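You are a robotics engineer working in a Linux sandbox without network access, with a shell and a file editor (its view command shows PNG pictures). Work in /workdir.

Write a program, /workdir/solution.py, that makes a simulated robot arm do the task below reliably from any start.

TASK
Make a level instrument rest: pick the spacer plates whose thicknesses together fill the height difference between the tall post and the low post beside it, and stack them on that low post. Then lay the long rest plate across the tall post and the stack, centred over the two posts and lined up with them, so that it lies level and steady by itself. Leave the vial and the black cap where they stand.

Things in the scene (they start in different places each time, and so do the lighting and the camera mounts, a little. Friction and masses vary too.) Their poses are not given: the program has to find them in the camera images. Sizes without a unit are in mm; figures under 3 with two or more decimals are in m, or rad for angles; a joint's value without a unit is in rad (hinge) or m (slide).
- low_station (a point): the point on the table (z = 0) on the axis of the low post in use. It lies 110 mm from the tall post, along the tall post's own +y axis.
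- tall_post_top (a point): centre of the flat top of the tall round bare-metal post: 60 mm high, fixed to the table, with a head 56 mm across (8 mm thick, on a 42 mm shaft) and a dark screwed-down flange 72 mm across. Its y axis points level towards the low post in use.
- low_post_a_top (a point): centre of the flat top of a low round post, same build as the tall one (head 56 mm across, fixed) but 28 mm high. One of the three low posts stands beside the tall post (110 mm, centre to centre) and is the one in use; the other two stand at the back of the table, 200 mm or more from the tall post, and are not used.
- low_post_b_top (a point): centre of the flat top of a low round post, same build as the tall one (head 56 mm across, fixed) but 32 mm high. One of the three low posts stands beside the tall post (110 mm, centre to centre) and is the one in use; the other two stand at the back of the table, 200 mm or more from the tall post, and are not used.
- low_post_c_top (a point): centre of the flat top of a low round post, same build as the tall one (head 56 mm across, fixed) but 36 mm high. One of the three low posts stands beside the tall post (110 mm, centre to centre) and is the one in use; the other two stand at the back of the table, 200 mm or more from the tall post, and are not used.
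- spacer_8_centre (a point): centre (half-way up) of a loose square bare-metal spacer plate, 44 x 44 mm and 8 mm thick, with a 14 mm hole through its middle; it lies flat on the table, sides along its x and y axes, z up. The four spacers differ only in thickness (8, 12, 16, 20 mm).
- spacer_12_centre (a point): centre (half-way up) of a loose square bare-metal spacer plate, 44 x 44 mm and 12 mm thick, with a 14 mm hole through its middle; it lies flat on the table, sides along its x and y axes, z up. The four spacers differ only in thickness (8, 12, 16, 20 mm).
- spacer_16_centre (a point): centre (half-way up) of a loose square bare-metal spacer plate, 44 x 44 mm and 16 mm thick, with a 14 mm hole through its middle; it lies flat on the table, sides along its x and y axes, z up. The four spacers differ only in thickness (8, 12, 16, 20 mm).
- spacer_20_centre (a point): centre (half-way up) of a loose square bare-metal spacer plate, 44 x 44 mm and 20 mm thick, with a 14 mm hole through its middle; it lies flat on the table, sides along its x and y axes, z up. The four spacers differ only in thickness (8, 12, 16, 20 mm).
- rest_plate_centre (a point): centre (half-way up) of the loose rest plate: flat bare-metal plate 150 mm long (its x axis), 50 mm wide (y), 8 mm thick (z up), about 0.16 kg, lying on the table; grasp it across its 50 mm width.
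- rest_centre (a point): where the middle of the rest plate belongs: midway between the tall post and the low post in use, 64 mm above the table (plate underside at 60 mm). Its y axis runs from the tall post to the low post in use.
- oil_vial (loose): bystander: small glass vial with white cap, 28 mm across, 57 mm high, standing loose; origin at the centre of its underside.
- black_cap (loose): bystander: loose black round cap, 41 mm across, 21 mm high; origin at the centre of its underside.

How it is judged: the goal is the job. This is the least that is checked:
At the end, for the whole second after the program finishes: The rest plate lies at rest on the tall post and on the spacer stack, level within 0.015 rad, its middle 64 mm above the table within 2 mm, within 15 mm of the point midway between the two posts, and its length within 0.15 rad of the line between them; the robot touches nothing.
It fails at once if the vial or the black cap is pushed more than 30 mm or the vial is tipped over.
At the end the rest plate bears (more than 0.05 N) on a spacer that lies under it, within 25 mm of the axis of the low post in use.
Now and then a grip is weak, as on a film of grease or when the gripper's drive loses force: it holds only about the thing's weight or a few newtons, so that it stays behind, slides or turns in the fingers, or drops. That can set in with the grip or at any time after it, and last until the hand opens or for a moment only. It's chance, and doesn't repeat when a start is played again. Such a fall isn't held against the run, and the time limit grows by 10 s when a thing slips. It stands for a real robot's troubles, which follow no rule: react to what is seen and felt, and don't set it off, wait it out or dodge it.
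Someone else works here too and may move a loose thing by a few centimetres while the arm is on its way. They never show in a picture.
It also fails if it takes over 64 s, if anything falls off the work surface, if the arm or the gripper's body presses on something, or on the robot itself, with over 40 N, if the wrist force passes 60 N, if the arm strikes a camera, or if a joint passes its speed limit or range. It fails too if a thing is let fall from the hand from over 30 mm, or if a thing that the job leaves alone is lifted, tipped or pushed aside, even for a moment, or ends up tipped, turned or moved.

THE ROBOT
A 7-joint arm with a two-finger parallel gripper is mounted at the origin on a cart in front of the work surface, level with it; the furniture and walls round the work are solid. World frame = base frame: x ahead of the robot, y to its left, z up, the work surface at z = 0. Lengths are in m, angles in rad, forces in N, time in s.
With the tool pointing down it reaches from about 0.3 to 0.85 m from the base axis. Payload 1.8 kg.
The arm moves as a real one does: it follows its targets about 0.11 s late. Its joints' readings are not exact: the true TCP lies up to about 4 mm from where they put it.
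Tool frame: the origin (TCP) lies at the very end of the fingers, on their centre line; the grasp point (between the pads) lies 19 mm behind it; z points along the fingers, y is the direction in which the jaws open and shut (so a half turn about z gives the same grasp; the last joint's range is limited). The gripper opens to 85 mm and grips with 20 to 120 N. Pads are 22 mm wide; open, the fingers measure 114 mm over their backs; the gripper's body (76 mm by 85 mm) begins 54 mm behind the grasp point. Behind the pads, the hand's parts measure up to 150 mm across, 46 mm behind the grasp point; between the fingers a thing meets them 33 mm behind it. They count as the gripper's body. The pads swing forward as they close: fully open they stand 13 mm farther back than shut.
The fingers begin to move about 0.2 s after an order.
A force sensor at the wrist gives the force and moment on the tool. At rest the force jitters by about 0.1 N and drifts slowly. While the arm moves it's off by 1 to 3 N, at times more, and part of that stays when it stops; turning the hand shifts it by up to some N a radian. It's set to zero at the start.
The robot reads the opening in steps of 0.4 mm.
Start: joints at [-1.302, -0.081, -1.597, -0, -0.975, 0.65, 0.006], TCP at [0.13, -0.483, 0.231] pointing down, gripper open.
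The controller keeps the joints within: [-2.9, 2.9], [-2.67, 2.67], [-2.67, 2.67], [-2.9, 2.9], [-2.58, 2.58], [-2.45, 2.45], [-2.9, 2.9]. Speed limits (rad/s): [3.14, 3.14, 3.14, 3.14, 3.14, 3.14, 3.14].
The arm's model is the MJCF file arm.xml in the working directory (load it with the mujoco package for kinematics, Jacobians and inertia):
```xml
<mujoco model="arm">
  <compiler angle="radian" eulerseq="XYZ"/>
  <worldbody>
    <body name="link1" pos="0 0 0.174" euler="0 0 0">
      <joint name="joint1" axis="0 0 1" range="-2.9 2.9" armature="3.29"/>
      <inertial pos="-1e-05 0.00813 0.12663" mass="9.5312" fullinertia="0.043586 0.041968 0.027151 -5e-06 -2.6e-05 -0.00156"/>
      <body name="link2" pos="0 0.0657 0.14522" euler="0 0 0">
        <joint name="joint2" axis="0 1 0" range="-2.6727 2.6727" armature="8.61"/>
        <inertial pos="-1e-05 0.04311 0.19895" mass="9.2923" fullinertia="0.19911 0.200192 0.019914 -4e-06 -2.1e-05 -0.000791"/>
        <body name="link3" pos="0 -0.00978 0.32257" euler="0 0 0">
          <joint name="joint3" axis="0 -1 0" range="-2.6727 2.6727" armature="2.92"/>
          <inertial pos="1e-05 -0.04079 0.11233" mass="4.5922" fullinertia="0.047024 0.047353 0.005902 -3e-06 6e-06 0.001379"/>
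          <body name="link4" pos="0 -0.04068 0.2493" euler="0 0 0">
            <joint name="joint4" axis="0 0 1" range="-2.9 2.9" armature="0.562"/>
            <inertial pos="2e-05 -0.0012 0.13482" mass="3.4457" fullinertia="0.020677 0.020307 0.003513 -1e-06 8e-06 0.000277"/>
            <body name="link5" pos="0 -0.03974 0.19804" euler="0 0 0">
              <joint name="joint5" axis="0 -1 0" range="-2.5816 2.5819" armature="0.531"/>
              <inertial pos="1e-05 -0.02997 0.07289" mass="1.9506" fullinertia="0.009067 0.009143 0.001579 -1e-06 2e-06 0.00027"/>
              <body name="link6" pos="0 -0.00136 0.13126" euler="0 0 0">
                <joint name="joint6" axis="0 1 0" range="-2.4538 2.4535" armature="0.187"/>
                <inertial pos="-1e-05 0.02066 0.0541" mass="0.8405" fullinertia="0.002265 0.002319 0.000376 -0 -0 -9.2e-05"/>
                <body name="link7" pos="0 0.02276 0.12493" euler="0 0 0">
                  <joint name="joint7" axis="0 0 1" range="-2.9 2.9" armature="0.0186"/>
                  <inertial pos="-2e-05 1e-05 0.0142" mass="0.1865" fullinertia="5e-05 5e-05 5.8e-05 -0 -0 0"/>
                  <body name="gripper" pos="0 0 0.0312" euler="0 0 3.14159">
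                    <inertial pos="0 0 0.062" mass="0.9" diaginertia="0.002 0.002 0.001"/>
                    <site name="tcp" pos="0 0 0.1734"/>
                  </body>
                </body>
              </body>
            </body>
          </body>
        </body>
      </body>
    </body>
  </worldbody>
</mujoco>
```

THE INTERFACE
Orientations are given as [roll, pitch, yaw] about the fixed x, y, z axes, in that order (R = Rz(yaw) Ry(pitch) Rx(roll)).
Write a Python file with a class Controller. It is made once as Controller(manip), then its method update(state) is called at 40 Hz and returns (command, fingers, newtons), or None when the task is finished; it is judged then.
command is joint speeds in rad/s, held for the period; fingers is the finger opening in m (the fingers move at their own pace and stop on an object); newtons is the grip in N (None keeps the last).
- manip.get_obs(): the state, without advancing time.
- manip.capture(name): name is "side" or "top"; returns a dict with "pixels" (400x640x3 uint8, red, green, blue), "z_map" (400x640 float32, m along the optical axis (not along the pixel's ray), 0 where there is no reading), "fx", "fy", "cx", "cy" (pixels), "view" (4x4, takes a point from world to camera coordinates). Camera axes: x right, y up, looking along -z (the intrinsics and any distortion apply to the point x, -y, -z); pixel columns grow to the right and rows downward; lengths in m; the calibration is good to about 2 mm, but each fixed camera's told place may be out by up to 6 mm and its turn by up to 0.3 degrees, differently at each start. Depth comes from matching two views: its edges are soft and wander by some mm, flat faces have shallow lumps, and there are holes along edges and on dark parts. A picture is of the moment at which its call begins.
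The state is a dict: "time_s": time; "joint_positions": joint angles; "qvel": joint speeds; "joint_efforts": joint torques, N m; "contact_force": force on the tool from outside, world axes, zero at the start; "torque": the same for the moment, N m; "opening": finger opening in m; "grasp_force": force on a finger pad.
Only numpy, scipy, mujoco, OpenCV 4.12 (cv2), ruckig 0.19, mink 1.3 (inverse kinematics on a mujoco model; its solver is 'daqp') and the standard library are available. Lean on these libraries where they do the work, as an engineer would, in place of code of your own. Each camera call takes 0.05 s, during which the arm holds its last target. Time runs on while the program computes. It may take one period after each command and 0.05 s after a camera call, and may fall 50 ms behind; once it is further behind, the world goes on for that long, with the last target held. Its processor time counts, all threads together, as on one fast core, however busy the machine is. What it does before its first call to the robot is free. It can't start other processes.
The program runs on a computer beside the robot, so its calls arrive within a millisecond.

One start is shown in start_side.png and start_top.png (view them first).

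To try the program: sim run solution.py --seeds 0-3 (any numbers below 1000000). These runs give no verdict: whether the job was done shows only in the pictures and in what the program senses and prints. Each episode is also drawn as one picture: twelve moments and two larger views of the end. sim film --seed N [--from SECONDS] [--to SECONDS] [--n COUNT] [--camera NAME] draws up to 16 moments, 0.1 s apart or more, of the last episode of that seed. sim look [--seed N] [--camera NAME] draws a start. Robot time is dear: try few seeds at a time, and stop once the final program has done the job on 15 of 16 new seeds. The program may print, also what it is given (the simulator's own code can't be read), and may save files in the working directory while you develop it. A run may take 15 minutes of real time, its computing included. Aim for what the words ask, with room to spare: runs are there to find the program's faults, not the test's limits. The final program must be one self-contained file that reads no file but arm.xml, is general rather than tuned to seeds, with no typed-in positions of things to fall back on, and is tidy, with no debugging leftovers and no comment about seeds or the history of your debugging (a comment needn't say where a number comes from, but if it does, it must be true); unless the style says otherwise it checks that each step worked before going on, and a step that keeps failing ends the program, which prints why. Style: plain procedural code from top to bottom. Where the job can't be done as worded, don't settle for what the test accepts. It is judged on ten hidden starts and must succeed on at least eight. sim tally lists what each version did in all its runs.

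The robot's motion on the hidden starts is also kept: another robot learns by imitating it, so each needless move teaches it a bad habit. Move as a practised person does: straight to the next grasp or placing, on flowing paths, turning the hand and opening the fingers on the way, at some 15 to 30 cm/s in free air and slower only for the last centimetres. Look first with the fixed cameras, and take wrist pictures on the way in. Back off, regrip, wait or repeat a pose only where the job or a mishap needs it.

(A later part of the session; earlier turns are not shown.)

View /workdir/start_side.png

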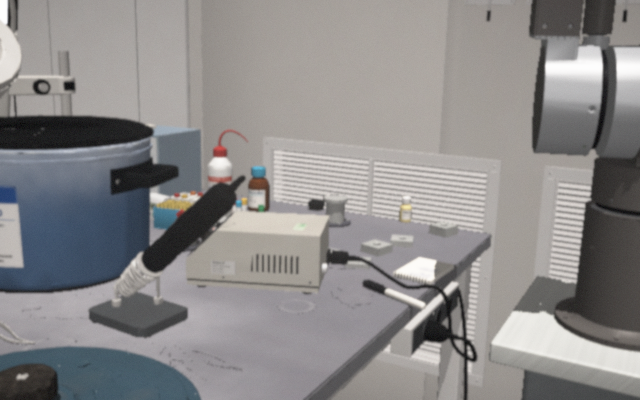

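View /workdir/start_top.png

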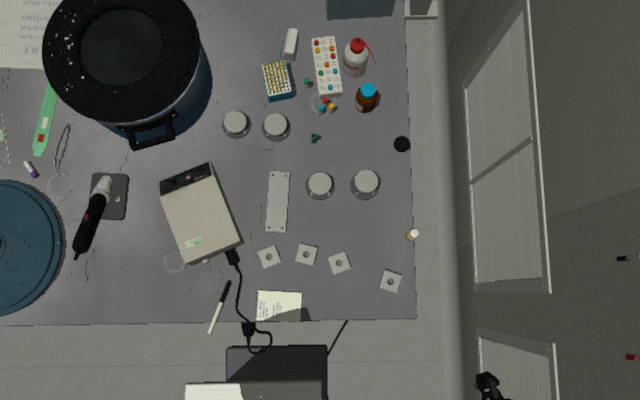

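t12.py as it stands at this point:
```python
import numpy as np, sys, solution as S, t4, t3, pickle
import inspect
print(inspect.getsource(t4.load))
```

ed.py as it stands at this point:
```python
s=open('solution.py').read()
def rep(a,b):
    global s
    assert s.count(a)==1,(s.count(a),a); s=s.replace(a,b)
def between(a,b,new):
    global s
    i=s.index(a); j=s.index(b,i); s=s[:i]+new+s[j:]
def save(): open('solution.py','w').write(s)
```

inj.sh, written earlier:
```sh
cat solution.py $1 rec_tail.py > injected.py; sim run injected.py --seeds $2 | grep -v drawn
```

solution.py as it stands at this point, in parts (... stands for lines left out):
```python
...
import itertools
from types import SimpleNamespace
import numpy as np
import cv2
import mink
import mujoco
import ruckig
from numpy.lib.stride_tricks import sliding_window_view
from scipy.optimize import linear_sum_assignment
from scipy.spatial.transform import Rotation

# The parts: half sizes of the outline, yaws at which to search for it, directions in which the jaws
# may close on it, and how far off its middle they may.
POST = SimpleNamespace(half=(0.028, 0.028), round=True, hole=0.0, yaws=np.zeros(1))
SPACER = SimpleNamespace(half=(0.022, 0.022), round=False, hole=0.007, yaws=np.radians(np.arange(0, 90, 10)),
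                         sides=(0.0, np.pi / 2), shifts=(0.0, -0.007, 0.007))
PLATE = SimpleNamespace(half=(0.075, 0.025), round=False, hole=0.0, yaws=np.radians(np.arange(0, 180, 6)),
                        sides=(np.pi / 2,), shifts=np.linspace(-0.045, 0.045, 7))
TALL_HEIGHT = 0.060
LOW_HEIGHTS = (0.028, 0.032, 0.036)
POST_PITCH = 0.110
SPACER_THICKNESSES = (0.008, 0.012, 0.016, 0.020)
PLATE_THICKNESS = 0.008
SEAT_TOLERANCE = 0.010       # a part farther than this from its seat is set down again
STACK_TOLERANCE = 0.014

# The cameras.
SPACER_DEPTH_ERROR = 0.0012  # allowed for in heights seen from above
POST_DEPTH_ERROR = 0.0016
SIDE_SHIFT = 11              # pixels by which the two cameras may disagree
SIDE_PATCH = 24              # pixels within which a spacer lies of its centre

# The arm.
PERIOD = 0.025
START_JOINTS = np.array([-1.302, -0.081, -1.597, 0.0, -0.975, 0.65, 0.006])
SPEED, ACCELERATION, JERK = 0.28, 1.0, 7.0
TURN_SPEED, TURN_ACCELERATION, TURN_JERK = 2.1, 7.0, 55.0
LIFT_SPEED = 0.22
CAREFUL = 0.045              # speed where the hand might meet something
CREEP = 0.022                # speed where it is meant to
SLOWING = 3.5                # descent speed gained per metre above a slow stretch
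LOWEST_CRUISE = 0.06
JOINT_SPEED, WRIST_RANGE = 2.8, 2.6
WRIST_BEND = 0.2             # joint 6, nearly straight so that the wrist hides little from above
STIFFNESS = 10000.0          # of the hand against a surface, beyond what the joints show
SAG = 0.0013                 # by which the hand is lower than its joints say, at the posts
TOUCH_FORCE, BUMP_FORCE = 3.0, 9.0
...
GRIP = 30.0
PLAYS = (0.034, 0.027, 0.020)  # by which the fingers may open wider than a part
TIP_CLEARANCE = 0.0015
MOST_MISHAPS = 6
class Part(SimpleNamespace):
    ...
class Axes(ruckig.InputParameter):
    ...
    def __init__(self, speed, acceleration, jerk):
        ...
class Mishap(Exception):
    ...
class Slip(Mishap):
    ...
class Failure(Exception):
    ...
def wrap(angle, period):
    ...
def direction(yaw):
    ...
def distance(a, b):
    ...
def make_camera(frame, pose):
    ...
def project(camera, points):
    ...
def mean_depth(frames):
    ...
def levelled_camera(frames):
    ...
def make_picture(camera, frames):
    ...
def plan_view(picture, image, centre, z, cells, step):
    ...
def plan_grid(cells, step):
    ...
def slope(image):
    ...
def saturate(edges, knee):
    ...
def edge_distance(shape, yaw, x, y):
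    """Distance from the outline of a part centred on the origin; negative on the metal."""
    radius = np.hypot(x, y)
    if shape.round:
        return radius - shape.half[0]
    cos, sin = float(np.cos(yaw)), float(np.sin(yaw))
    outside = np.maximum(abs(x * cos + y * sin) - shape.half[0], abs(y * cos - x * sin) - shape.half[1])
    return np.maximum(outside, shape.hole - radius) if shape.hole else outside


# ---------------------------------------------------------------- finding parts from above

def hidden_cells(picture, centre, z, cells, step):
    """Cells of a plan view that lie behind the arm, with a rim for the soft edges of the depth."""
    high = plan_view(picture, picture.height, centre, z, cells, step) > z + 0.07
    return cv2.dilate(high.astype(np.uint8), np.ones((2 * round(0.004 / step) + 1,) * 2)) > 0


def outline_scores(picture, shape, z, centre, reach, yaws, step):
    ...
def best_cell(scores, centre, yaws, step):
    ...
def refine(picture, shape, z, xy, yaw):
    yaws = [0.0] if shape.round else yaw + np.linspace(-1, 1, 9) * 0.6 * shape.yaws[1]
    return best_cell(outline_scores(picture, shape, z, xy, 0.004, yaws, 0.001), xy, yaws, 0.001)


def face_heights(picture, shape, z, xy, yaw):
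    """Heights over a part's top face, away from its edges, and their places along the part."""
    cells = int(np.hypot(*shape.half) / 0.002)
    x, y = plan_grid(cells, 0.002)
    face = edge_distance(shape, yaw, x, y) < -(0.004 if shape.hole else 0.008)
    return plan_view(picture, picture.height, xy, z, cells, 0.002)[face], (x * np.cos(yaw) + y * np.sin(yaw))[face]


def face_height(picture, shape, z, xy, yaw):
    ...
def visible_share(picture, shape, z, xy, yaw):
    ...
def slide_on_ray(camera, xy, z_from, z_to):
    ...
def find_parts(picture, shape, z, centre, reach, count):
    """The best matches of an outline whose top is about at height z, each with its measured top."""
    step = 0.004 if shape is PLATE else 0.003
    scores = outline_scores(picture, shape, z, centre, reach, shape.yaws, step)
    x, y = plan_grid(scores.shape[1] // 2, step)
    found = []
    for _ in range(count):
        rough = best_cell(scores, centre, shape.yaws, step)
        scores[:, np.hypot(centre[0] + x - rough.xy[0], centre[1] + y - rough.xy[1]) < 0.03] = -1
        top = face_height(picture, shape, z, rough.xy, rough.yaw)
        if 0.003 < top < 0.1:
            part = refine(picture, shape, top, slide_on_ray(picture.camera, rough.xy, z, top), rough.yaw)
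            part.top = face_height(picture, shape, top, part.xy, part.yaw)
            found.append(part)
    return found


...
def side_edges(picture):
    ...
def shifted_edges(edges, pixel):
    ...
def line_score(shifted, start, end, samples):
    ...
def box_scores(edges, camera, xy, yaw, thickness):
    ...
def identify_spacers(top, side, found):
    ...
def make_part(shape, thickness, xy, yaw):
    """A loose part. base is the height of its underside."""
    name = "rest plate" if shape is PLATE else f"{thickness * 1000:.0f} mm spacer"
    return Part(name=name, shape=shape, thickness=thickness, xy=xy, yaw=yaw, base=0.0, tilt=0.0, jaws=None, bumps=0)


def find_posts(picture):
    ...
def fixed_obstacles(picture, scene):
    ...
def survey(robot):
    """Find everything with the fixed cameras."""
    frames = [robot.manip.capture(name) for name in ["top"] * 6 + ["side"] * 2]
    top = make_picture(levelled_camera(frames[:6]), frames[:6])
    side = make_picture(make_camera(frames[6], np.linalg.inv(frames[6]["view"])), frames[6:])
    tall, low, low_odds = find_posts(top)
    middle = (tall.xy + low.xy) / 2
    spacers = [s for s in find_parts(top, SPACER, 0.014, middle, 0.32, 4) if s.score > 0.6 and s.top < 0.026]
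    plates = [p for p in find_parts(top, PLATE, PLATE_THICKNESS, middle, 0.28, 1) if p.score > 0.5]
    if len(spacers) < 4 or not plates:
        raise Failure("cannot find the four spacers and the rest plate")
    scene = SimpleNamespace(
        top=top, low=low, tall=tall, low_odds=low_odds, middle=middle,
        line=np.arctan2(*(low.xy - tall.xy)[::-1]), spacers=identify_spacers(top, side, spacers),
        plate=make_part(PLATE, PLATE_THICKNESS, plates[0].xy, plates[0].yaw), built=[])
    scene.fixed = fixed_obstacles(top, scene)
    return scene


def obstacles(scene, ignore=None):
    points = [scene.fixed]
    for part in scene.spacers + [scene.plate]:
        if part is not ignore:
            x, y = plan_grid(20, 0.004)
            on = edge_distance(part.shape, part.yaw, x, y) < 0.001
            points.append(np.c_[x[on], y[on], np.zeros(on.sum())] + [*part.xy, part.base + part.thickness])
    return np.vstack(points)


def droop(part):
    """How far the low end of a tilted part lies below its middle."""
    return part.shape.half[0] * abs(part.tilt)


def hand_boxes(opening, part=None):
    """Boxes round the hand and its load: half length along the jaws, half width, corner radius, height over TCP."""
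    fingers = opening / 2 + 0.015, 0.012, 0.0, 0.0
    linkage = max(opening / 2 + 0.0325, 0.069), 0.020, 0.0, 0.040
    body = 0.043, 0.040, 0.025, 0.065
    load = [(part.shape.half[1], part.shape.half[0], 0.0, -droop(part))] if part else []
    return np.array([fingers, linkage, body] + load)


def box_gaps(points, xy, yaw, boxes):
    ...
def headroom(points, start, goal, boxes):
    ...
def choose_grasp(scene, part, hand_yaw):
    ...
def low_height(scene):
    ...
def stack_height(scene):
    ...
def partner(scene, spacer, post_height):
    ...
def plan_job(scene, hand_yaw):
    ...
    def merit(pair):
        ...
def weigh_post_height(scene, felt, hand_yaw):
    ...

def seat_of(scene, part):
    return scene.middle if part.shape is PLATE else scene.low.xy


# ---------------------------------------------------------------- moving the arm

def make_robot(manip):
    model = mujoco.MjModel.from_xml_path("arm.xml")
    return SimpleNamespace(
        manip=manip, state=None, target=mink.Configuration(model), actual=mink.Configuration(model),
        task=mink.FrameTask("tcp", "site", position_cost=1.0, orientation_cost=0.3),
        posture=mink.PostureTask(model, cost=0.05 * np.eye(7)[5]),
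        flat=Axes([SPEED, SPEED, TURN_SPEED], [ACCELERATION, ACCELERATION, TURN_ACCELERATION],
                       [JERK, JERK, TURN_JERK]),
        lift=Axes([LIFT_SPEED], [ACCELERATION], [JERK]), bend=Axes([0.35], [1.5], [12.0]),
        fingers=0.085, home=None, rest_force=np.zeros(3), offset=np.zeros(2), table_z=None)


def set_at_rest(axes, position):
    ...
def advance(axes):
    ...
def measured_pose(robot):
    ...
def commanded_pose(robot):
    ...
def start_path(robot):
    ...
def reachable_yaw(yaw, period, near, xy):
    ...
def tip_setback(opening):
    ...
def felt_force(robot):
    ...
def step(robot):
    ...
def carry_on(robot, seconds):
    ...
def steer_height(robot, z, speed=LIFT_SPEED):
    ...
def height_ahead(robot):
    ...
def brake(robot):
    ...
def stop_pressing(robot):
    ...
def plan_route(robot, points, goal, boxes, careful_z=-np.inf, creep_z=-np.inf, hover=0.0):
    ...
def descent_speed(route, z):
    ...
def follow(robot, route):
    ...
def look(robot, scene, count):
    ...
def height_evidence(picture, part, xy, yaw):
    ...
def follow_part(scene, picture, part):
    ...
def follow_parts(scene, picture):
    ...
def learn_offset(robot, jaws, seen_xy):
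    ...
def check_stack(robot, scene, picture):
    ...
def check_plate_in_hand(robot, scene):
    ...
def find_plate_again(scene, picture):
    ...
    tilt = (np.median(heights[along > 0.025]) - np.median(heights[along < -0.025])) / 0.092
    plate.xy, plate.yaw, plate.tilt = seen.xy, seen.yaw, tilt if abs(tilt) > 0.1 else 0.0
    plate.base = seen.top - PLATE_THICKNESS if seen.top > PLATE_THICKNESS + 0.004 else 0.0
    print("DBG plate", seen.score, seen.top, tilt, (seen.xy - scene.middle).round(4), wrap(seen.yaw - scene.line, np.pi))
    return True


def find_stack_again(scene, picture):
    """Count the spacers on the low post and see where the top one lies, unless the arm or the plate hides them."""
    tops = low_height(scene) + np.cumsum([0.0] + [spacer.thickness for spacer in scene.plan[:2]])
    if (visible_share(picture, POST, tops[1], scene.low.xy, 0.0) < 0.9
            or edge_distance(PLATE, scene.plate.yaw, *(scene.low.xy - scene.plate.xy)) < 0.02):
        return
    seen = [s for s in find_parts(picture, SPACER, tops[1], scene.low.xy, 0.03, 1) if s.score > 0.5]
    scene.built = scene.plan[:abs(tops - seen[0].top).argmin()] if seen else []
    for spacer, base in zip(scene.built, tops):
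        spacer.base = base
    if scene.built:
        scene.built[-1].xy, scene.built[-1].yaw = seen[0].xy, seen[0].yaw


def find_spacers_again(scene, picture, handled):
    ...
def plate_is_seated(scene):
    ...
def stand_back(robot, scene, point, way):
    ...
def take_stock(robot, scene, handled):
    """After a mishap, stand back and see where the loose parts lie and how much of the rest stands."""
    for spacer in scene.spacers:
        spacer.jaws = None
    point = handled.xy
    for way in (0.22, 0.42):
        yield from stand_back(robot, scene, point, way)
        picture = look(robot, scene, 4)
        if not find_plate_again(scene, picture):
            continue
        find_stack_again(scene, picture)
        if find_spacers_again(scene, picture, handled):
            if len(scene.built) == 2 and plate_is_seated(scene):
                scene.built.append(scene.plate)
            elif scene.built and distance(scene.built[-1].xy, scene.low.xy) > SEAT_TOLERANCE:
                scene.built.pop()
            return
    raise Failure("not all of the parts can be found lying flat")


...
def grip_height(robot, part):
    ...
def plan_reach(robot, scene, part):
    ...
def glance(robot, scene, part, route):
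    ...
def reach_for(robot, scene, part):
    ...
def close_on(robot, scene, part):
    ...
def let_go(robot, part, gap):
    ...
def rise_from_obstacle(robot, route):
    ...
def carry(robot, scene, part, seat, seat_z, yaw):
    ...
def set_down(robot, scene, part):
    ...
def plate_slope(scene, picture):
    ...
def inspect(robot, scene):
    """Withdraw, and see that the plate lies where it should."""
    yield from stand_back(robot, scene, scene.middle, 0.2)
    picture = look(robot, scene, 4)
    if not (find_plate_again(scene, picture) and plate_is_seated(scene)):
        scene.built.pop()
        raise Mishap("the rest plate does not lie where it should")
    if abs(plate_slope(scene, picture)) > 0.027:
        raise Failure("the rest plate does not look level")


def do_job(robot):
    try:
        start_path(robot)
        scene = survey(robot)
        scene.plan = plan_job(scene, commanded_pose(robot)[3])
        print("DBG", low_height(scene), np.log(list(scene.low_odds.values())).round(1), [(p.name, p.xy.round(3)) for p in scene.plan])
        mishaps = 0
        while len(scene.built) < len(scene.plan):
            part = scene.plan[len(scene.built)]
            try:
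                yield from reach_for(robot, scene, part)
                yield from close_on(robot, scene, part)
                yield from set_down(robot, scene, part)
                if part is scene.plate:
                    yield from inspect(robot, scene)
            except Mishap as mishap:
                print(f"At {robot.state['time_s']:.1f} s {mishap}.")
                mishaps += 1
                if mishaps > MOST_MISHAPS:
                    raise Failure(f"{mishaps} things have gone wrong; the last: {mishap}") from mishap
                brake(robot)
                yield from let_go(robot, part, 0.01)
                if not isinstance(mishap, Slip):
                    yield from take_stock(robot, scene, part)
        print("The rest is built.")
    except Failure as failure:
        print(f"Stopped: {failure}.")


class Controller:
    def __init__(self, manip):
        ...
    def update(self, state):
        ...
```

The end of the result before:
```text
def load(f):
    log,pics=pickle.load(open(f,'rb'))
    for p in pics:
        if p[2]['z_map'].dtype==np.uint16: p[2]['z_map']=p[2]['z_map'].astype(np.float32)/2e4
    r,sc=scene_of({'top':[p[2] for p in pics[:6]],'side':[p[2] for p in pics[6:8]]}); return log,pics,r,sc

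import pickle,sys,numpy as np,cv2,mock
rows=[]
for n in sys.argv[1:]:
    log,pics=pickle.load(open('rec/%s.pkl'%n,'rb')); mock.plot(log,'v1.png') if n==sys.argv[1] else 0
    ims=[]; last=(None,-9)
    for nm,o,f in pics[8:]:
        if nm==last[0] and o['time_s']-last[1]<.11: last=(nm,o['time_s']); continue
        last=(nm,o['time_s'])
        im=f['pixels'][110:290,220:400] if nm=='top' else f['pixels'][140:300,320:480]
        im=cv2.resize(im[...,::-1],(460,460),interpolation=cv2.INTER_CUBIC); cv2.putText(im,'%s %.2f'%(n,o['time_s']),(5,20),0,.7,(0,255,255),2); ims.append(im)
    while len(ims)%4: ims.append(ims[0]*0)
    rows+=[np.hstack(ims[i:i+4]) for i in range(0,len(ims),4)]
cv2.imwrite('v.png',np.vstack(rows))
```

```bash
cd /workdir && cat > t12.py <<'EOF'
import numpy as np, sys, solution as S, t4, cv2
log,pics,r,sc=t4.load('rec/1449767.pkl')
print('tall',sc.tall.xy,'low',sc.low.xy,'mid',sc.middle,sc.line,'plate',sc.plate.xy,sc.plate.yaw)
print([(n,round(o['time_s'],2)) for n,o,f in pics])
ims=[]
for i,c,z in ((0,sc.middle,.06),(len(pics)-1,sc.middle,.068),(0,sc.plate.xy,.008),(len(pics)-6,sc.plate.xy,.008)):
    p=S.make_picture(sc.top.camera,[pics[i][2]])
    im=S.plan_view(p,pics[i][2]['pixels'][...,::-1].copy(),c,z,220,.0005)
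    cv2.drawMarker(im,(220,220),(0,0,255)); 
    for k in(-150,150): cv2.drawMarker(im,(220+k,220),(0,255,0));cv2.drawMarker(im,(220,220+k),(0,255,0))
    ims.append(im)
cv2.imwrite('v.png',np.vstack([np.hstack(ims[:2]),np.hstack(ims[2:])]))
EOF
python3 t12.py
```

View /workdir/v.png

```text
tall [ 0.60765087 -0.31846306] low [ 0.61680144 -0.20919691] mid [ 0.61222616 -0.26382999] 1.4872455340568949 plate [ 0.59437599 -0.05576332] 0.07330382858376185
[('top', 0.0), ('top', 0.05), ('top', 0.1), ('top', 0.15), ('top', 0.2), ('top', 0.25), ('side', 0.3), ('side', 0.35), ('top', 1.48), ('top', 5.95), ('top', 7.47), ('top', 8.7), ('top', 8.75), ('top', 8.8), ('top', 8.85), ('top', 9.97), ('top', 12.8), ('top', 14.35), ('top', 17.25), ('top', 18.8), ('top', 19.4), ('top', 19.45), ('top', 19.88), ('top', 21.95), ('top', 23.48), ('top', 23.52), ('top', 23.57), ('top', 23.62)]
```

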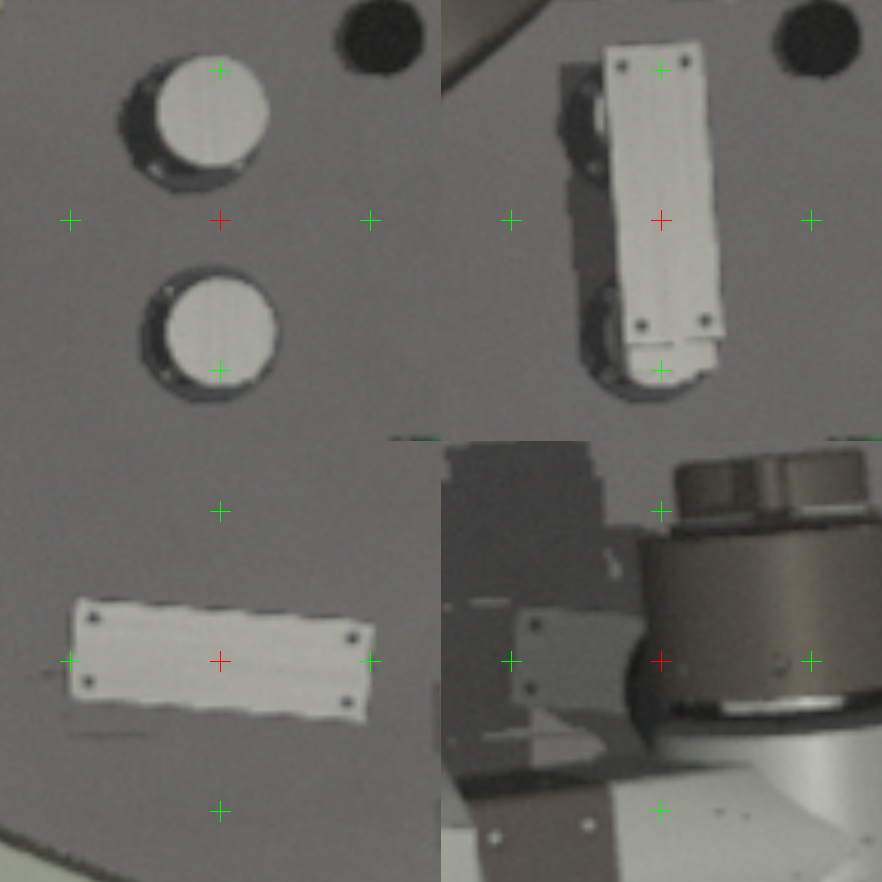

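```bash
cd /workdir && python3 - <<'EOF'
from ed import *
between("# The parts: half sizes", "TALL_HEIGHT =", '''# The parts: half sizes of the outline, radius and place of the holes, yaws at which to search for it,
# directions in which the jaws may close on it, and how far off its middle they may.
POST = SimpleNamespace(half=(0.028, 0.028), yaws=np.zeros(1))
SPACER = SimpleNamespace(half=(0.022, 0.022), hole=0.007, hole_at=(0.0, 0.0), yaws=np.radians(np.arange(0, 90, 10)),
                         sides=(0.0, np.pi / 2), shifts=(0.0, -0.007, 0.007))
PLATE = SimpleNamespace(half=(0.075, 0.025), hole=0.003, hole_at=(0.065, 0.016), yaws=np.radians(np.arange(0, 180, 6)),
                        sides=(np.pi / 2,), shifts=np.linspace(-0.045, 0.045, 7))
''')
between("    radius = np.hypot(x, y)\n    if shape.round", "\n\n# ---------------------------------------------------------------- finding parts", '''    if shape is POST:
        return np.hypot(x, y) - shape.half[0]
    cos, sin = float(np.cos(yaw)), float(np.sin(yaw))
    along, across = abs(x * cos + y * sin), abs(y * cos - x * sin)
    in_hole = shape.hole - np.hypot(along - shape.hole_at[0], across - shape.hole_at[1])
    return np.maximum(np.maximum(along - shape.half[0], across - shape.half[1]), in_hole)
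''')
rep("[0.0] if shape.round else","[0.0] if shape is POST else")
rep("(0.004 if shape.hole else 0.008)","(0.004 if shape is SPACER else 0.008)")
rep("    step = 0.004 if shape is PLATE else 0.003\n","    step = 0.002 if reach < 0.1 else 0.004 if shape is PLATE else 0.003\n")
save()
EOF
cat t11.py t6.py | head -70; ls rec | wc -l
```

```text
from t3 import *
import copy
rng=np.random.default_rng(1)
for f in sorted(glob.glob('data/*.pkl')):
    d=pickle.load(open(f,'rb')); r,sc=scene_of({'top':d['top'][:6],'side':d['side']}); out=[]
    def desc(s):
        t=time.time(); g=S.choose_grasp(sc,s,-3.1); t=time.time()-t; P=S.obstacles(sc,s); ga,re=S.box_gaps(P,g.xy,g.yaw,S.hand_boxes(g.opening))
        return '%s o%d s%d c%d%s'%('x' if abs(np.cos(g.yaw))>.7 else 'y',round(g.opening*1e3),round(1e3*S.distance(g.xy,s.xy)),1e3*ga[re>.003].min(),'T' if g.tight_z>.02 else '')
    out=[desc(s) for s in sorted(sc.spacers,key=lambda s:-s.xy[1])+[sc.plate]]
    sc.plate.xy=sc.plate.xy+[-.012,.033]; print(' | '.join(out),'|| moved',desc(sc.plate))
from t4 import *
def groups(pics):
    g=[]
    for nm,o,fr in pics[8:]:
        if nm!='top': continue
        if g and o['time_s']-g[-1][0]<.06: g[-1][0]=o['time_s']; g[-1][1].append(fr)
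        else: g.append([o['time_s'],[fr],o])
    return g
if __name__=='__main__':
    log,pics,r,sc=load('rec/1430590.pkl')
    p=S.make_picture(sc.top.camera,groups(pics)[-1][1])
    for s in S.find_parts(p,S.SPACER,.014,sc.middle,.32,6): print(s)
    print(sc.low, S.find_parts(p,S.SPACER,.06,sc.low.xy,.03,1))
    for f in sorted(glob.glob('rec/*.pkl')):
        log,pics,r,sc=load(f); print(f)
        for t,fs,o in groups(pics)[1:4]:
            p=S.make_picture(sc.top.camera,fs); pl=sc.plate; r.state=o; h=S.measured_pose(r)
            M=S.outline_scores(p,S.PLATE,.008,pl.xy,.02,[pl.yaw],.001); b=S.best_cell(M,pl.xy,[pl.yaw],.001)
            x,y=S.plan_grid(20,.001); M[0][np.hypot(x+pl.xy[0]-b.xy[0],y+pl.xy[1]-b.xy[1])<.006]=0
            print('  %.1f vis %.2f score %.2f second %.2f'%(t,S.visible_share(p,S.PLATE,.008,pl.xy,pl.yaw),b.score,M.max()),((b.xy-pl.xy)*1e3).round(1),'hand-plate',((h[:2]-b.xy)*1e3).round(1))
9
```

```bash
cd /workdir && cat > t13.py <<'EOF'
from t6 import *
import sol_bak1 as O, io, contextlib, copy
for f in sorted(glob.glob('rec/*.pkl')):
    log,pics,r,sc=load(f); print(f)
    p=S.make_picture(sc.top.camera,groups(pics)[-1][1])
    for M in (O,S):
        a=M.find_parts(sc.top,M.PLATE,.008,sc.middle,.28,1)[0]
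        print('  survey',a.xy.round(4),round(a.yaw,3),round(a.score,2),end=' '); t=time.time(); M.find_plate_again(copy.deepcopy(sc),p); 
    for t,fs,o in groups(pics)[:-1]:
        p=S.make_picture(sc.top.camera,fs); pl=sc.plate; out=''
        for M in (O,S):
            m=M.outline_scores(p,M.PLATE,.008,pl.xy,.04,[pl.yaw],.001); b=S.best_cell(m,pl.xy,[pl.yaw],.001)
            x,y=S.plan_grid(40,.001); m[0][np.hypot(x+pl.xy[0]-b.xy[0],y+pl.xy[1]-b.xy[1])<.006]=0
            out+=' | vis %.2f score %.2f second %.2f %s'%(M.visible_share(p,M.PLATE,.008,b.xy,pl.yaw),b.score,m.max(),((b.xy-pl.xy)*1e3).round(1))
        print('   %.1f'%t,out)
for f in sorted(glob.glob('data/*.pkl')):
    d=pickle.load(open(f,'rb')); r,sc=scene_of({'top':d['top'][:6],'side':d['side']})
    print([ (a.xy.round(4).tolist(),round(a.yaw,3),round(a.score,2)) for M in (O,S) for a in M.find_parts(sc.top,M.PLATE,.008,sc.middle,.28,1)])
EOF
python3 t13.py
```

```text
rec/1414379.pkl
  survey [ 0.5936 -0.0376] 0.058 0.95 
Traceback (most recent call last):
  File "/workdir/t13.py", line 8, in <module>
    print('  survey',a.xy.round(4),round(a.yaw,3),round(a.score,2),end=' '); t=time.time(); M.find_plate_again(copy.deepcopy(sc),p);
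                                                                               ^^^^
NameError: name 'time' is not defined. Did you forget to import 'time'?
```

```bash
cd /workdir && sed -i 's/ t=time.time(); M/ M/; s/^import sol_bak1/import sol_bak1/' t13.py && python3 t13.py
```

```text
rec/1414379.pkl
  survey [ 0.5936 -0.0376] 0.058 0.95 DBG plate 0.828683614730835 0.06750466674566269 -0.021322913 [0.0021 0.002 ] 0.009353652667549728
  survey [ 0.5936 -0.0376] 0.058 0.95 DBG plate 0.8490480184555054 0.06759369373321533 -0.018974362 [0.0021 0.002 ] 0.009353652667549728
   1.5  | vis 1.00 score 0.94 second 0.69 [0. 0.] | vis 1.00 score 0.94 second 0.61 [0. 0.]
   6.0  | vis 0.44 score 0.41 second 0.37 [31. 17.] | vis 0.41 score 0.38 second 0.31 [31. 17.]
   7.5  | vis 0.82 score 0.78 second 0.67 [30. 16.] | vis 0.85 score 0.79 second 0.54 [31. 16.]
   10.6  | vis 0.38 score 0.36 second 0.35 [32. 17.] | vis 0.32 score 0.31 second 0.29 [32. 17.]
   12.2  | vis 0.53 score 0.48 second 0.40 [29. 16.] | vis 0.51 score 0.47 second 0.32 [30. 16.]
   13.3  | vis 0.44 score 0.39 second 0.31 [30. 20.] | vis 0.45 score 0.40 second 0.28 [30. 20.]
   15.2  | vis 0.89 score 0.10 second 0.09 [14. -5.] | vis 0.88 score 0.09 second 0.08 [14. -5.]
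rec/1449767.pkl
  survey [ 0.5944 -0.0558] 0.073 0.94 DBG plate 0.7779970169067383 0.06692230701446533 -0.019045305 [ 0.0022 -0.0001] 0.01024696415423998
  survey [ 0.5944 -0.0558] 0.073 0.94 DBG plate 0.873414158821106 0.06703604757785797 -0.024731392 [ 0.0012 -0.0141] 0.01024696415423998
   1.5  | vis 1.00 score 0.94 second 0.70 [0. 0.] | vis 1.00 score 0.94 second 0.62 [0. 0.]
   6.0  | vis 0.41 score 0.33 second 0.30 [32.  2.] | vis 0.42 score 0.28 second 0.25 [32.  2.]
   7.5  | vis 0.79 score 0.75 second 0.65 [0. 0.] | vis 0.78 score 0.75 second 0.57 [0. 0.]
   8.8  | vis 1.00 score 0.94 second 0.69 [0. 0.] | vis 1.00 score 0.94 second 0.61 [0. 0.]
   10.0  | vis 0.95 score 0.90 second 0.70 [0. 0.] | vis 0.96 score 0.91 second 0.63 [0. 0.]
   12.8  | vis 0.67 score 0.61 second 0.52 [0. 0.] | vis 0.61 score 0.57 second 0.44 [0. 0.]
   14.3  | vis 0.79 score 0.75 second 0.64 [0. 0.] | vis 0.78 score 0.75 second 0.57 [0. 0.]
   17.2  | vis 0.65 score 0.61 second 0.52 [0. 0.] | vis 0.58 score 0.55 second 0.45 [0. 0.]
   18.8  | vis 0.46 score 0.37 second 0.25 [ 0. -1.] | vis 0.47 score 0.38 second 0.22 [ 0. -1.]
   19.4  | vis 0.42 score 0.35 second 0.26 [ 0. -1.] | vis 0.43 score 0.37 second 0.23 [ 0. -1.]
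   19.9  | vis 0.40 score 0.32 second 0.22 [1. 2.] | vis 0.42 score 0.35 second 0.19 [1. 2.]
   21.9  | vis 1.00 score 0.11 second 0.10 [32. 15.] | vis 1.00 score 0.09 second 0.09 [ 7. -6.]
rec/1489617.pkl
  survey [ 0.5765 -0.0577] 2.979 0.92 DBG plate 0.891036868095398 0.06753460317850113 0.006397943 [0.0001 0.004 ] 0.00529347563871041
  survey [ 0.5765 -0.0577] 2.979 0.93 DBG plate 0.8901659250259399 0.06747579574584961 0.00802719 [0.0001 0.004 ] 0.010529463394693517
   2.0  | vis 1.00 score 0.92 second 0.69 [0. 0.] | vis 1.00 score 0.93 second 0.62 [0. 0.]
   6.4  | vis 0.20 score 0.03 second 0.03 [36. 28.] | vis 0.20 score 0.04 second 0.02 [23. 30.]
   7.9  | vis 0.87 score 0.81 second 0.62 [0. 0.] | vis 0.88 score 0.81 second 0.54 [0. 0.]
   10.8  | vis 0.22 score 0.02 second 0.02 [-6. 40.] | vis 0.23 score 0.04 second 0.03 [15. 24.]
   12.4  | vis 0.47 score 0.44 second 0.33 [0. 0.] | vis 0.47 score 0.44 second 0.31 [0. 0.]
   13.0  | vis 0.38 score 0.35 second 0.26 [0. 0.] | vis 0.40 score 0.37 second 0.27 [0. 0.]
   13.5  | vis 0.37 score 0.34 second 0.24 [1. 2.] | vis 0.39 score 0.36 second 0.24 [1. 2.]
   15.5  | vis 0.38 score 0.05 second 0.05 [ 12. -21.] | vis 0.99 score 0.05 second 0.04 [-10.  37.]
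rec/1495010.pkl
  survey [ 0.5809 -0.0356] 0.089 0.94 DBG plate 0.811269998550415 0.06917864084243774 0.011227944 [0.0018 0.003 ] 0.023635652104802896
  survey [ 0.5809 -0.0356] 0.089 0.94 DBG plate 0.8128722906112671 0.06928857415914536 0.015661525 [0.0018 0.001 ] 0.007927688836854019
   1.5  | vis 1.00 score 0.94 second 0.70 [0. 0.] | vis 1.00 score 0.94 second 0.62 [0. 0.]
   6.2  | vis 0.11 score 0.06 second 0.06 [10.  0.] | vis 0.12 score 0.07 second 0.06 [-2. -1.]
   7.7  | vis 0.90 score 0.85 second 0.66 [0. 0.] | vis 0.90 score 0.84 second 0.57 [0. 0.]
   10.8  | vis 0.12 score 0.05 second 0.04 [-23.  -4.] | vis 0.12 score 0.05 second 0.04 [-23.  -4.]
   12.4  | vis 0.48 score 0.41 second 0.30 [0. 0.] | vis 0.48 score 0.42 second 0.26 [0. 0.]
   13.0  | vis 0.38 score 0.35 second 0.24 [0. 0.] | vis 0.40 score 0.37 second 0.20 [0. 0.]
   13.4  | vis 0.39 score 0.34 second 0.23 [0. 8.] | vis 0.41 score 0.36 second 0.22 [0. 8.]
   15.4  | vis 0.86 score 0.13 second 0.13 [24. -3.] | vis 0.85 score 0.10 second 0.10 [28. -3.]
rec/1500821.pkl
  survey [ 0.6018 -0.0365] 2.916 0.94 DBG plate 0.7870228290557861 0.06840778887271881 -0.020264689 [-0.0021 -0.005 ] 0.013321059985636152
  survey [ 0.6019 -0.0365] 2.916 0.94 DBG plate 0.7972463369369507 0.06851720809936523 -0.020480756 [-0.0021 -0.005 ] -0.0023869032823127245
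   1.6  | vis 1.00 score 0.94 second 0.72 [0. 0.] | vis 1.00 score 0.94 second 0.64 [0. 0.]
   6.0  | vis 0.36 score 0.35 second 0.33 [-19. -11.] | vis 0.34 score 0.31 second 0.28 [-19. -11.]
   7.4  | vis 0.48 score 0.46 second 0.37 [-18. -11.] | vis 0.49 score 0.46 second 0.33 [-18. -11.]
   10.4  | vis 0.49 score 0.46 second 0.43 [-18. -11.] | vis 0.46 score 0.43 second 0.38 [-18. -11.]
   11.7  | vis 0.46 score 0.42 second 0.30 [-19. -11.] | vis 0.47 score 0.43 second 0.28 [-19. -11.]
   12.8  | vis 0.39 score 0.34 second 0.22 [-18.  -9.] | vis 0.41 score 0.36 second 0.21 [-18.  -9.]
   14.8  | vis 1.00 score 0.10 second 0.07 [ 25. -20.] | vis 1.00 score 0.09 second 0.07 [ 25. -20.]
rec/1535267.pkl
  survey [ 0.6047 -0.0363] 0.073 0.95 DBG plate 0.8668215274810791 0.06730730831623077 -0.013227615 [0.0001 0.0019] 0.01830705133299082
  survey [ 0.6057 -0.0363] 0.073 0.95 DBG plate 0.8802430629730225 0.0672697126865387 -0.015688088 [0.0001 0.0019] 0.013071063577007935
   2.0  | vis 1.00 score 0.95 second 0.69 [-1.  0.] | vis 1.00 score 0.94 second 0.62 [-1.  0.]
   6.2  | vis 1.00 score 0.95 second 0.72 [-14.  21.] | vis 1.00 score 0.95 second 0.64 [-13.  21.]
   7.5  | vis 1.00 score 0.95 second 0.72 [-14.  21.] | vis 1.00 score 0.95 second 0.64 [-14.  21.]
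   10.4  | vis 1.00 score 0.95 second 0.72 [-14.  21.] | vis 1.00 score 0.95 second 0.65 [-14.  21.]
   11.9  | vis 0.66 score 0.58 second 0.52 [-14.  22.] | vis 0.64 score 0.55 second 0.45 [-14.  21.]
   12.5  | vis 0.64 score 0.59 second 0.50 [-14.  22.] | vis 0.61 score 0.57 second 0.42 [-14.  22.]
   12.9  | vis 0.65 score 0.58 second 0.52 [-14.  22.] | vis 0.63 score 0.57 second 0.41 [-14.  22.]
   14.9  | vis 0.89 score 0.08 second 0.07 [-3. -6.] | vis 0.73 score 0.07 second 0.07 [ -2. -28.]
rec/1583063.pkl
  survey [ 0.6011 -0.0396] 0.241 0.93 DBG plate 0.9219875931739807 0.06912513077259064 0.008782453 [-0.0012  0.0011] 0.00887773942924186
  survey [ 0.6011 -0.0396] 0.241 0.94 DBG plate 0.9256241917610168 0.069088876247406 0.008026867 [-0.0012  0.0011] 0.00887773942924186
   1.6  | vis 1.00 score 0.93 second 0.68 [0. 0.] | vis 1.00 score 0.94 second 0.60 [0. 0.]
   6.0  | vis 0.50 score 0.46 second 0.39 [20. -4.] | vis 0.51 score 0.48 second 0.34 [20. -4.]
   7.5  | vis 1.00 score 0.93 second 0.68 [20. -4.] | vis 1.00 score 0.93 second 0.61 [19. -4.]
   10.3  | vis 0.50 score 0.46 second 0.38 [20. -4.] | vis 0.51 score 0.46 second 0.32 [20. -4.]
   11.9  | vis 0.49 score 0.43 second 0.35 [19. -5.] | vis 0.49 score 0.43 second 0.32 [19. -5.]
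   13.0  | vis 0.44 score 0.37 second 0.30 [19. -2.] | vis 0.45 score 0.39 second 0.27 [19. -2.]
   15.0  | vis 1.00 score 0.11 second 0.10 [ 30. -22.] | vis 1.00 score 0.10 second 0.08 [ 29. -22.]
rec/1719407.pkl
  survey [ 0.5823 -0.0489] 0.105 0.96 DBG plate 0.8319535255432129 0.06689335405826569 0.048747852 [-0.0018  0.0019] -0.004294620546110739
  survey [ 0.5823 -0.0489] 0.105 0.96 DBG plate 0.8437439203262329 0.06688272953033447 0.055233747 [-0.0018  0.0029] -0.004294620546110739
   2.0  | vis 1.00 score 0.96 second 0.71 [0. 0.] | vis 1.00 score 0.96 second 0.63 [0. 0.]
   6.1  | vis 0.72 score 0.70 second 0.57 [-21.  16.] | vis 0.74 score 0.70 second 0.49 [-20.  16.]
   7.7  | vis 1.00 score 0.95 second 0.73 [-21.  16.] | vis 1.00 score 0.95 second 0.64 [-21.  16.]
   11.0  | vis 1.00 score 0.96 second 0.72 [-21.  16.] | vis 1.00 score 0.96 second 0.63 [-21.  16.]
   12.3  | vis 1.00 score 0.95 second 0.72 [-21.  16.] | vis 1.00 score 0.96 second 0.62 [-21.  16.]
   15.7  | vis 0.76 score 0.72 second 0.59 [-21.  16.] | vis 0.79 score 0.76 second 0.53 [-21.  16.]
   17.2  | vis 0.58 score 0.55 second 0.50 [-22.  16.] | vis 0.56 score 0.54 second 0.42 [-21.  16.]
   18.2  | vis 0.50 score 0.48 second 0.44 [-21.  15.] | vis 0.50 score 0.48 second 0.38 [-21.  15.]
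   20.2  | vis 0.91 score 0.16 second 0.13 [-40.  15.] | vis 0.91 score 0.13 second 0.11 [-40.  15.]
rec/1829383.pkl
  survey [ 0.5934 -0.049 ] 2.99 0.88 DBG plate 0.8894270658493042 0.06917306780815125 0.01355544 [0.0008 0.0011] 0.012369813832447063
  survey [ 0.5934 -0.049 ] 2.99 0.9 DBG plate 0.892729640007019 0.06921932101249695 0.016734004 [0.0008 0.0011] -0.0033381494355018138
   1.6  | vis 1.00 score 0.88 second 0.65 [0. 0.] | vis 1.00 score 0.89 second 0.56 [0. 0.]
   6.3  | vis 0.19 score 0.17 second 0.17 [-6.  0.] | vis 0.16 score 0.14 second 0.14 [-6.  0.]
   7.9  | vis 1.00 score 0.88 second 0.65 [0. 0.] | vis 1.00 score 0.89 second 0.56 [0. 0.]
   14.3  | vis 1.00 score 0.88 second 0.66 [0. 0.] | vis 1.00 score 0.89 second 0.58 [0. 0.]
   17.6  | vis 0.22 score 0.19 second 0.19 [-6.  0.] | vis 0.18 score 0.16 second 0.16 [-4.  0.]
   19.1  | vis 0.49 score 0.41 second 0.32 [1. 0.] | vis 0.49 score 0.41 second 0.28 [1. 0.]
   20.2  | vis 0.36 score 0.33 second 0.25 [1. 1.] | vis 0.39 score 0.34 second 0.24 [1. 1.]
   22.2  | vis 0.73 score 0.12 second 0.12 [ 13. -27.] | vis 0.71 score 0.11 second 0.10 [-33. -20.]
[([0.6047, -0.0363], 0.073, 0.95), ([0.6047, -0.0363], 0.073, 0.95)]
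[([0.5974, -0.0403], 0.209, 0.88), ([0.5975, -0.0403], 0.209, 0.89)]
[([0.6099, -0.0494], -0.016, 0.97), ([0.6099, -0.0494], -0.016, 0.96)]
[([0.6067, -0.041], -0.047, 0.93), ([0.6067, -0.041], -0.047, 0.94)]
[([0.6029, -0.046], 0.058, 0.95), ([0.6029, -0.046], 0.058, 0.95)]
[([0.6214, -0.0559], 3.037, 0.96), ([0.6214, -0.0559], 3.037, 0.96)]
[([0.5678, -0.0407], 2.932, 0.94), ([0.5678, -0.0407], 2.932, 0.94)]
[([0.6095, -0.061], 2.979, 0.91), ([0.6095, -0.061], 2.979, 0.91)]
[([0.5852, -0.0547], -0.016, 0.93), ([0.5852, -0.0557], -0.016, 0.93)]
[([0.5708, -0.0557], 0.241, 0.94), ([0.5708, -0.0557], 0.241, 0.94)]
[([0.5748, -0.0407], 2.916, 0.92), ([0.5748, -0.0407], 2.916, 0.92)]
[([0.5805, -0.0471], 3.005, 0.95), ([0.5805, -0.0471], 3.005, 0.95)]
[([0.5916, -0.0602], 3.068, 0.96), ([0.5916, -0.0602], 3.068, 0.96)]
[([0.6011, -0.0569], -0.016, 0.97), ([0.6012, -0.0569], -0.016, 0.96)]
[([0.5952, -0.0551], 0.0, 0.97), ([0.5951, -0.0551], 0.0, 0.97)]
[([0.6153, -0.0444], 0.257, 0.92), ([0.6153, -0.0444], 0.257, 0.92)]
[([0.5676, -0.0392], -0.031, 0.95), ([0.5676, -0.0392], -0.031, 0.95)]
[([0.6172, -0.0385], -0.016, 0.96), ([0.6161, -0.0385], -0.016, 0.96)]
[([0.5842, -0.0492], 0.162, 0.94), ([0.5842, -0.0492], 0.162, 0.94)]
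[([0.5785, -0.0604], 0.194, 0.92), ([0.5785, -0.0604], 0.194, 0.93)]
[([0.5957, -0.0467], 0.12, 0.95), ([0.5957, -0.0467], 0.12, 0.95)]
[([0.6141, -0.0463], 0.209, 0.91), ([0.6141, -0.0463], 0.209, 0.92)]
[([0.5947, -0.052], 3.053, 0.92), ([0.5947, -0.053], 3.053, 0.92)]
[([0.5781, -0.0592], 3.068, 0.97), ([0.5781, -0.0592], 3.068, 0.97)]
[([0.5878, -0.0611], 2.99, 0.97), ([0.5878, -0.0611], 2.99, 0.97)]
[([0.6151, -0.052], 2.964, 0.88), ([0.6151, -0.051], 2.964, 0.89)]
[([0.5649, -0.0611], 2.99, 0.9), ([0.5649, -0.0611], 2.99, 0.91)]
[([0.6056, -0.0592], 0.12, 0.96), ([0.6056, -0.0592], 0.12, 0.96)]
[([0.589, -0.0365], 0.016, 0.96), ([0.589, -0.0365], 0.016, 0.96)]
```

```bash
cd /workdir && cat > inj_plate.py <<'EOF'

_c=carry; _done=set()
def carry(robot,scene,part,seat,z,yaw):
    if part.name in _done or part.shape is SPACER: return (yield from _c(robot,scene,part,seat,z,yaw))
    _done.add(part.name); r=yield from _c(robot,scene,part,seat+[0.004,-.014],z,yaw); part.xy=seat; return r
EOF
sh inj.sh inj_plate.py 22; ls -t pics | head -1
```

```text
seed 22: ran (24.11 s, 0.53 s of it while the program computed)
  peaks (forces smoothed over 0.04 s; joint_speed as a share of its limit): {'wrist_N': 12.09, 'joint_speed': 0.71}
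  printed:
    DBG 0.036 [-30.6 -13.8  -3.6] [('16 mm spacer', array([ 0.405, -0.211])), ('8 mm spacer', array([ 0.451, -0.035])), ('rest plate', array([ 0.573, -0.047]))]
    DBG 16 mm spacer set down -0.5 mm True
    DBG stack 0.7106026411056519 [ 0.002 -0.001] 0.00041996794939041376
    DBG 8 mm spacer set down -0.3 mm True
    DBG stack 0.8930321931838989 [ 0.    -0.001] -0.0006554028391838052
    DBG inhand 0.32689979672431946 0.34463276836158196 [ 0.001 -0.002]
    DBG rest plate set down -0.6 mm True
    DBG plate 0.884979784488678 0.06807009875774384 -0.013923678 [ 0.003 -0.014] 0.0004245681589603034
    At 16.4 s the rest plate does not lie where it should.
    DBG plate 0.8825821280479431 0.06853754073381424 -0.013722107 [ 0.0029 -0.014 ] 0.0004245681589603034
    DBG inhand 0.04127208888530731 0.06629834254143652 [-0.009  0.012]
    DBG rest plate set down -0.4 mm False
    DBG plate 0.8709611892700195 0.06892719119787216 0.0144458655 [-0.0001  0.0001] 0.0004245681589603034
    DBG level 0.006556037 [np.float32(0.06829257), np.float32(0.06757141)]
    The rest is built.
    REC rec/1664585.pkl offset [-1.2  2. ] table_z 0.002432585133672085
1 run
film_56_22.png
```

```bash
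cd /workdir && cp solution.py sol_dbg.py && sed -i '/print(f\?"DBG/d' solution.py && python3 - <<'EOF'
from ed import *
rep("""        flat=Axes([SPEED, SPEED, TURN_SPEED], [ACCELERATION, ACCELERATION, TURN_ACCELERATION],
                       [JERK, JERK, TURN_JERK]),""","""        flat=Axes([SPEED, SPEED, TURN_SPEED], [ACCELERATION, ACCELERATION, TURN_ACCELERATION], [JERK, JERK, TURN_JERK]),""")
rep("""    if abs(plate_slope(scene, picture)) > 0.027:
        raise Failure("the rest plate does not look level")
""","""    tilt = abs(plate_slope(scene, picture))
    print(f"The rest plate lies {distance(scene.plate.xy, scene.middle) * 1000:.0f} mm from the middle, "
          f"and its slope reads {tilt:.3f} rad.")
    if tilt > SLOPE_TOLERANCE:
        raise Failure("the rest plate does not look level")
""")
rep("""SEAT_TOLERANCE = 0.010       # a part farther than this from its seat is set down again
STACK_TOLERANCE = 0.014
""","""SEAT_TOLERANCE = 0.010       # a part farther than this from its seat is set down again
STACK_TOLERANCE = 0.014      # the same for a spacer that is only glimpsed past the arm
SLOPE_TOLERANCE = 0.027      # above the depth's noise, below the 0.036 rad that a wrong spacer gives
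""")
rep("""        print("The rest is built.")""","""        print(f"The rest is built, with the {scene.built[0].name} and the {scene.built[1].name}.")""")
rep('''    """A loose part. base is the height of its underside."""''','''    """A loose part. base is the height of its underside; jaws, the hand pose that set it down, until it is seen."""''')
rep("plate=make_part(PLATE, PLATE_THICKNESS, plates[0].xy, plates[0].yaw), built=[])","plate=make_part(PLATE, PLATE_THICKNESS, plates[0].xy, plates[0].yaw), plan=[], built=[])")
rep('''def obstacles(scene, ignore=None):
''','''def obstacles(scene, ignore=None):
    """Points on the fixed things and on the tops of the loose parts."""
''')
rep('''def hand_boxes(opening, part=None):''','''def hand_boxes(opening, part=None):''')
rep('''def droop(part):''','''# ---------------------------------------------------------------- planning

def droop(part):''')
rep('''def make_robot(manip):
''','''def make_robot(manip):
    """The arm's model and path: level move and turn (flat), height (lift) and joint 6 (bend).

    offset is what to add to a place seen from above to bring the hand there; table_z is the table as felt.
    """
''')
rep('''def do_job(robot):
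''','''def do_job(robot):
    """Look, then pick and place each part in turn; after a mishap, take stock and go on from what stands."""
''')
save()
EOF
grep -n "DBG" solution.py; awk 'length>120{print FILENAME": "FNR": "length}' solution.py
python3 - <<'EOF'
import re,ast
s=open('/workdir/solution.py').read(); t=ast.parse(s)
names=[n.name for n in t.body if isinstance(n,(ast.FunctionDef,ast.ClassDef))]
for n in t.body:
    if isinstance(n,ast.Assign): names+=[x.id for x in ast.walk(n.targets[0]) if isinstance(x,ast.Name)]
print('unused:',[n for n in names if len(re.findall(r'\b'+n+r'\b',s))<2])
for f in ast.walk(t):
    if isinstance(f,ast.FunctionDef):
        loads={x.id for x in ast.walk(f) if isinstance(x,ast.Name) and isinstance(x.ctx,ast.Load)}
        st={x.id for x in ast.walk(f) if isinstance(x,ast.Name) and isinstance(x.ctx,ast.Store)}|{a.arg for a in f.args.args}
        u=st-loads-{'_'}
        if u: print(f.name,u)
EOF
sed -n 1,66p solution.py
```

```text
unused: ['Controller']
"""Build a level instrument rest: stack two spacers on the low post, then lay the plate across.

Things are located in the frame of the top camera, levelled on the table. The small offset between
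that frame and the arm's own is learnt during the job: in height by feeling the table, sideways by
looking at things that the fingers have centred.

Functions that take robot time are generators; they yield one command per control period.
A hand pose is (x, y, z, yaw), with the tool pointing down and the jaws closing along yaw.
"""
import itertools
from types import SimpleNamespace

import numpy as np
import cv2
import mink
import mujoco
import ruckig
from numpy.lib.stride_tricks import sliding_window_view
from scipy.optimize import linear_sum_assignment
from scipy.spatial.transform import Rotation

# The parts: half sizes of the outline, radius and place of the holes, yaws at which to search for it,
# directions in which the jaws may close on it, and how far off its middle they may.
POST = SimpleNamespace(half=(0.028, 0.028), yaws=np.zeros(1))
SPACER = SimpleNamespace(half=(0.022, 0.022), hole=0.007, hole_at=(0.0, 0.0), yaws=np.radians(np.arange(0, 90, 10)),
                         sides=(0.0, np.pi / 2), shifts=(0.0, -0.007, 0.007))
PLATE = SimpleNamespace(half=(0.075, 0.025), hole=0.003, hole_at=(0.065, 0.016), yaws=np.radians(np.arange(0, 180, 6)),
                        sides=(np.pi / 2,), shifts=np.linspace(-0.045, 0.045, 7))
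TALL_HEIGHT = 0.060
LOW_HEIGHTS = (0.028, 0.032, 0.036)
POST_PITCH = 0.110
SPACER_THICKNESSES = (0.008, 0.012, 0.016, 0.020)
PLATE_THICKNESS = 0.008
SEAT_TOLERANCE = 0.010       # a part farther than this from its seat is set down again
STACK_TOLERANCE = 0.014      # the same for a spacer that is only glimpsed past the arm
SLOPE_TOLERANCE = 0.027      # above the depth's noise, below the 0.036 rad that a wrong spacer gives

# The cameras.
SPACER_DEPTH_ERROR = 0.0012  # allowed for in heights seen from above
POST_DEPTH_ERROR = 0.0016
SIDE_SHIFT = 11              # pixels by which the two cameras may disagree
SIDE_PATCH = 24              # pixels within which a spacer lies of its centre

# The arm.
PERIOD = 0.025
START_JOINTS = np.array([-1.302, -0.081, -1.597, 0.0, -0.975, 0.65, 0.006])
SPEED, ACCELERATION, JERK = 0.28, 1.0, 7.0
TURN_SPEED, TURN_ACCELERATION, TURN_JERK = 2.1, 7.0, 55.0
LIFT_SPEED = 0.22
CAREFUL = 0.045              # speed where the hand might meet something
CREEP = 0.022                # speed where it is meant to
SLOWING = 3.5                # descent speed gained per metre above a slow stretch
LOWEST_CRUISE = 0.06
JOINT_SPEED, WRIST_RANGE = 2.8, 2.6
WRIST_BEND = 0.2             # joint 6, nearly straight so that the wrist hides little from above
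STIFFNESS = 10000.0          # of the hand against a surface, beyond what the joints show
SAG = 0.0013                 # by which the hand is lower than its joints say, at the posts
TOUCH_FORCE, BUMP_FORCE = 3.0, 9.0

# The gripper.
GRIP = 30.0
PLAYS = (0.034, 0.027, 0.020)  # by which the fingers may open wider than a part
TIP_CLEARANCE = 0.0015

MOST_MISHAPS = 6
```

```bash
cd /workdir && python3 - <<'EOF'
from ed import *
rep('''    """Count the spacers on the low post and see where the top one lies, unless the arm or the plate hides them."""''','''    """Count the spacers on the low post and see where the top one lies; returns whether the post is in view."""''')
rep("""scene.plate.xy)) < 0.02):
        return
""","""scene.plate.xy)) < 0.02):
        return False
""")
rep("""        scene.built[-1].xy, scene.built[-1].yaw = seen[0].xy, seen[0].yaw
""","""        scene.built[-1].xy, scene.built[-1].yaw = seen[0].xy, seen[0].yaw
    return True
""")
rep("        find_stack_again(scene, picture)\n","        stack_in_view = find_stack_again(scene, picture)\n")
rep("elif scene.built and distance(","elif stack_in_view and scene.built and distance(")
save()
EOF
sim run solution.py --seeds 200-203
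```

```text
seed 200: ran (20.46 s, 0.23 s of it while the program computed)
  peaks (forces smoothed over 0.04 s; joint_speed as a share of its limit): {'wrist_N': 13.31, 'joint_speed': 0.67}
  printed:
    At 8.8 s the 8 mm spacer stayed behind.
    The rest plate lies 3 mm from the middle, and its slope reads 0.003 rad.
    The rest is built, with the 16 mm spacer and the 8 mm spacer.
seed 201: ran (18.42 s, 0.24 s of it while the program computed)
  peaks (forces smoothed over 0.04 s; joint_speed as a share of its limit): {'wrist_N': 12.64, 'joint_speed': 0.58}
  printed:
    The rest plate lies 5 mm from the middle, and its slope reads 0.004 rad.
    The rest is built, with the 16 mm spacer and the 8 mm spacer.
seed 202: ran (18.12 s, 0.25 s of it while the program computed)
  peaks (forces smoothed over 0.04 s; joint_speed as a share of its limit): {'wrist_N': 14.7, 'joint_speed': 0.58}
  printed:
    The rest plate lies 3 mm from the middle, and its slope reads 0.003 rad.
    The rest is built, with the 20 mm spacer and the 8 mm spacer.
seed 203: ran (18.26 s, 0.26 s of it while the program computed)
  peaks (forces smoothed over 0.04 s; joint_speed as a share of its limit): {'wrist_N': 11.34, 'joint_speed': 0.7}; upsets: ['rest_plate was moved 23 mm at 2.7 s']
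  printed:
    The rest plate has been moved by 23 mm.
    The rest plate lies 2 mm from the middle, and its slope reads 0.006 rad.
    The rest is built, with the 20 mm spacer and the 8 mm spacer.
seed 200 drawn, picture: /workdir/pics/film_60_200.png
seed 201 drawn, picture: /workdir/pics/film_60_201.png
seed 202 drawn, picture: /workdir/pics/film_60_202.png
seed 203 drawn, picture: /workdir/pics/film_60_203.png
4 run
```

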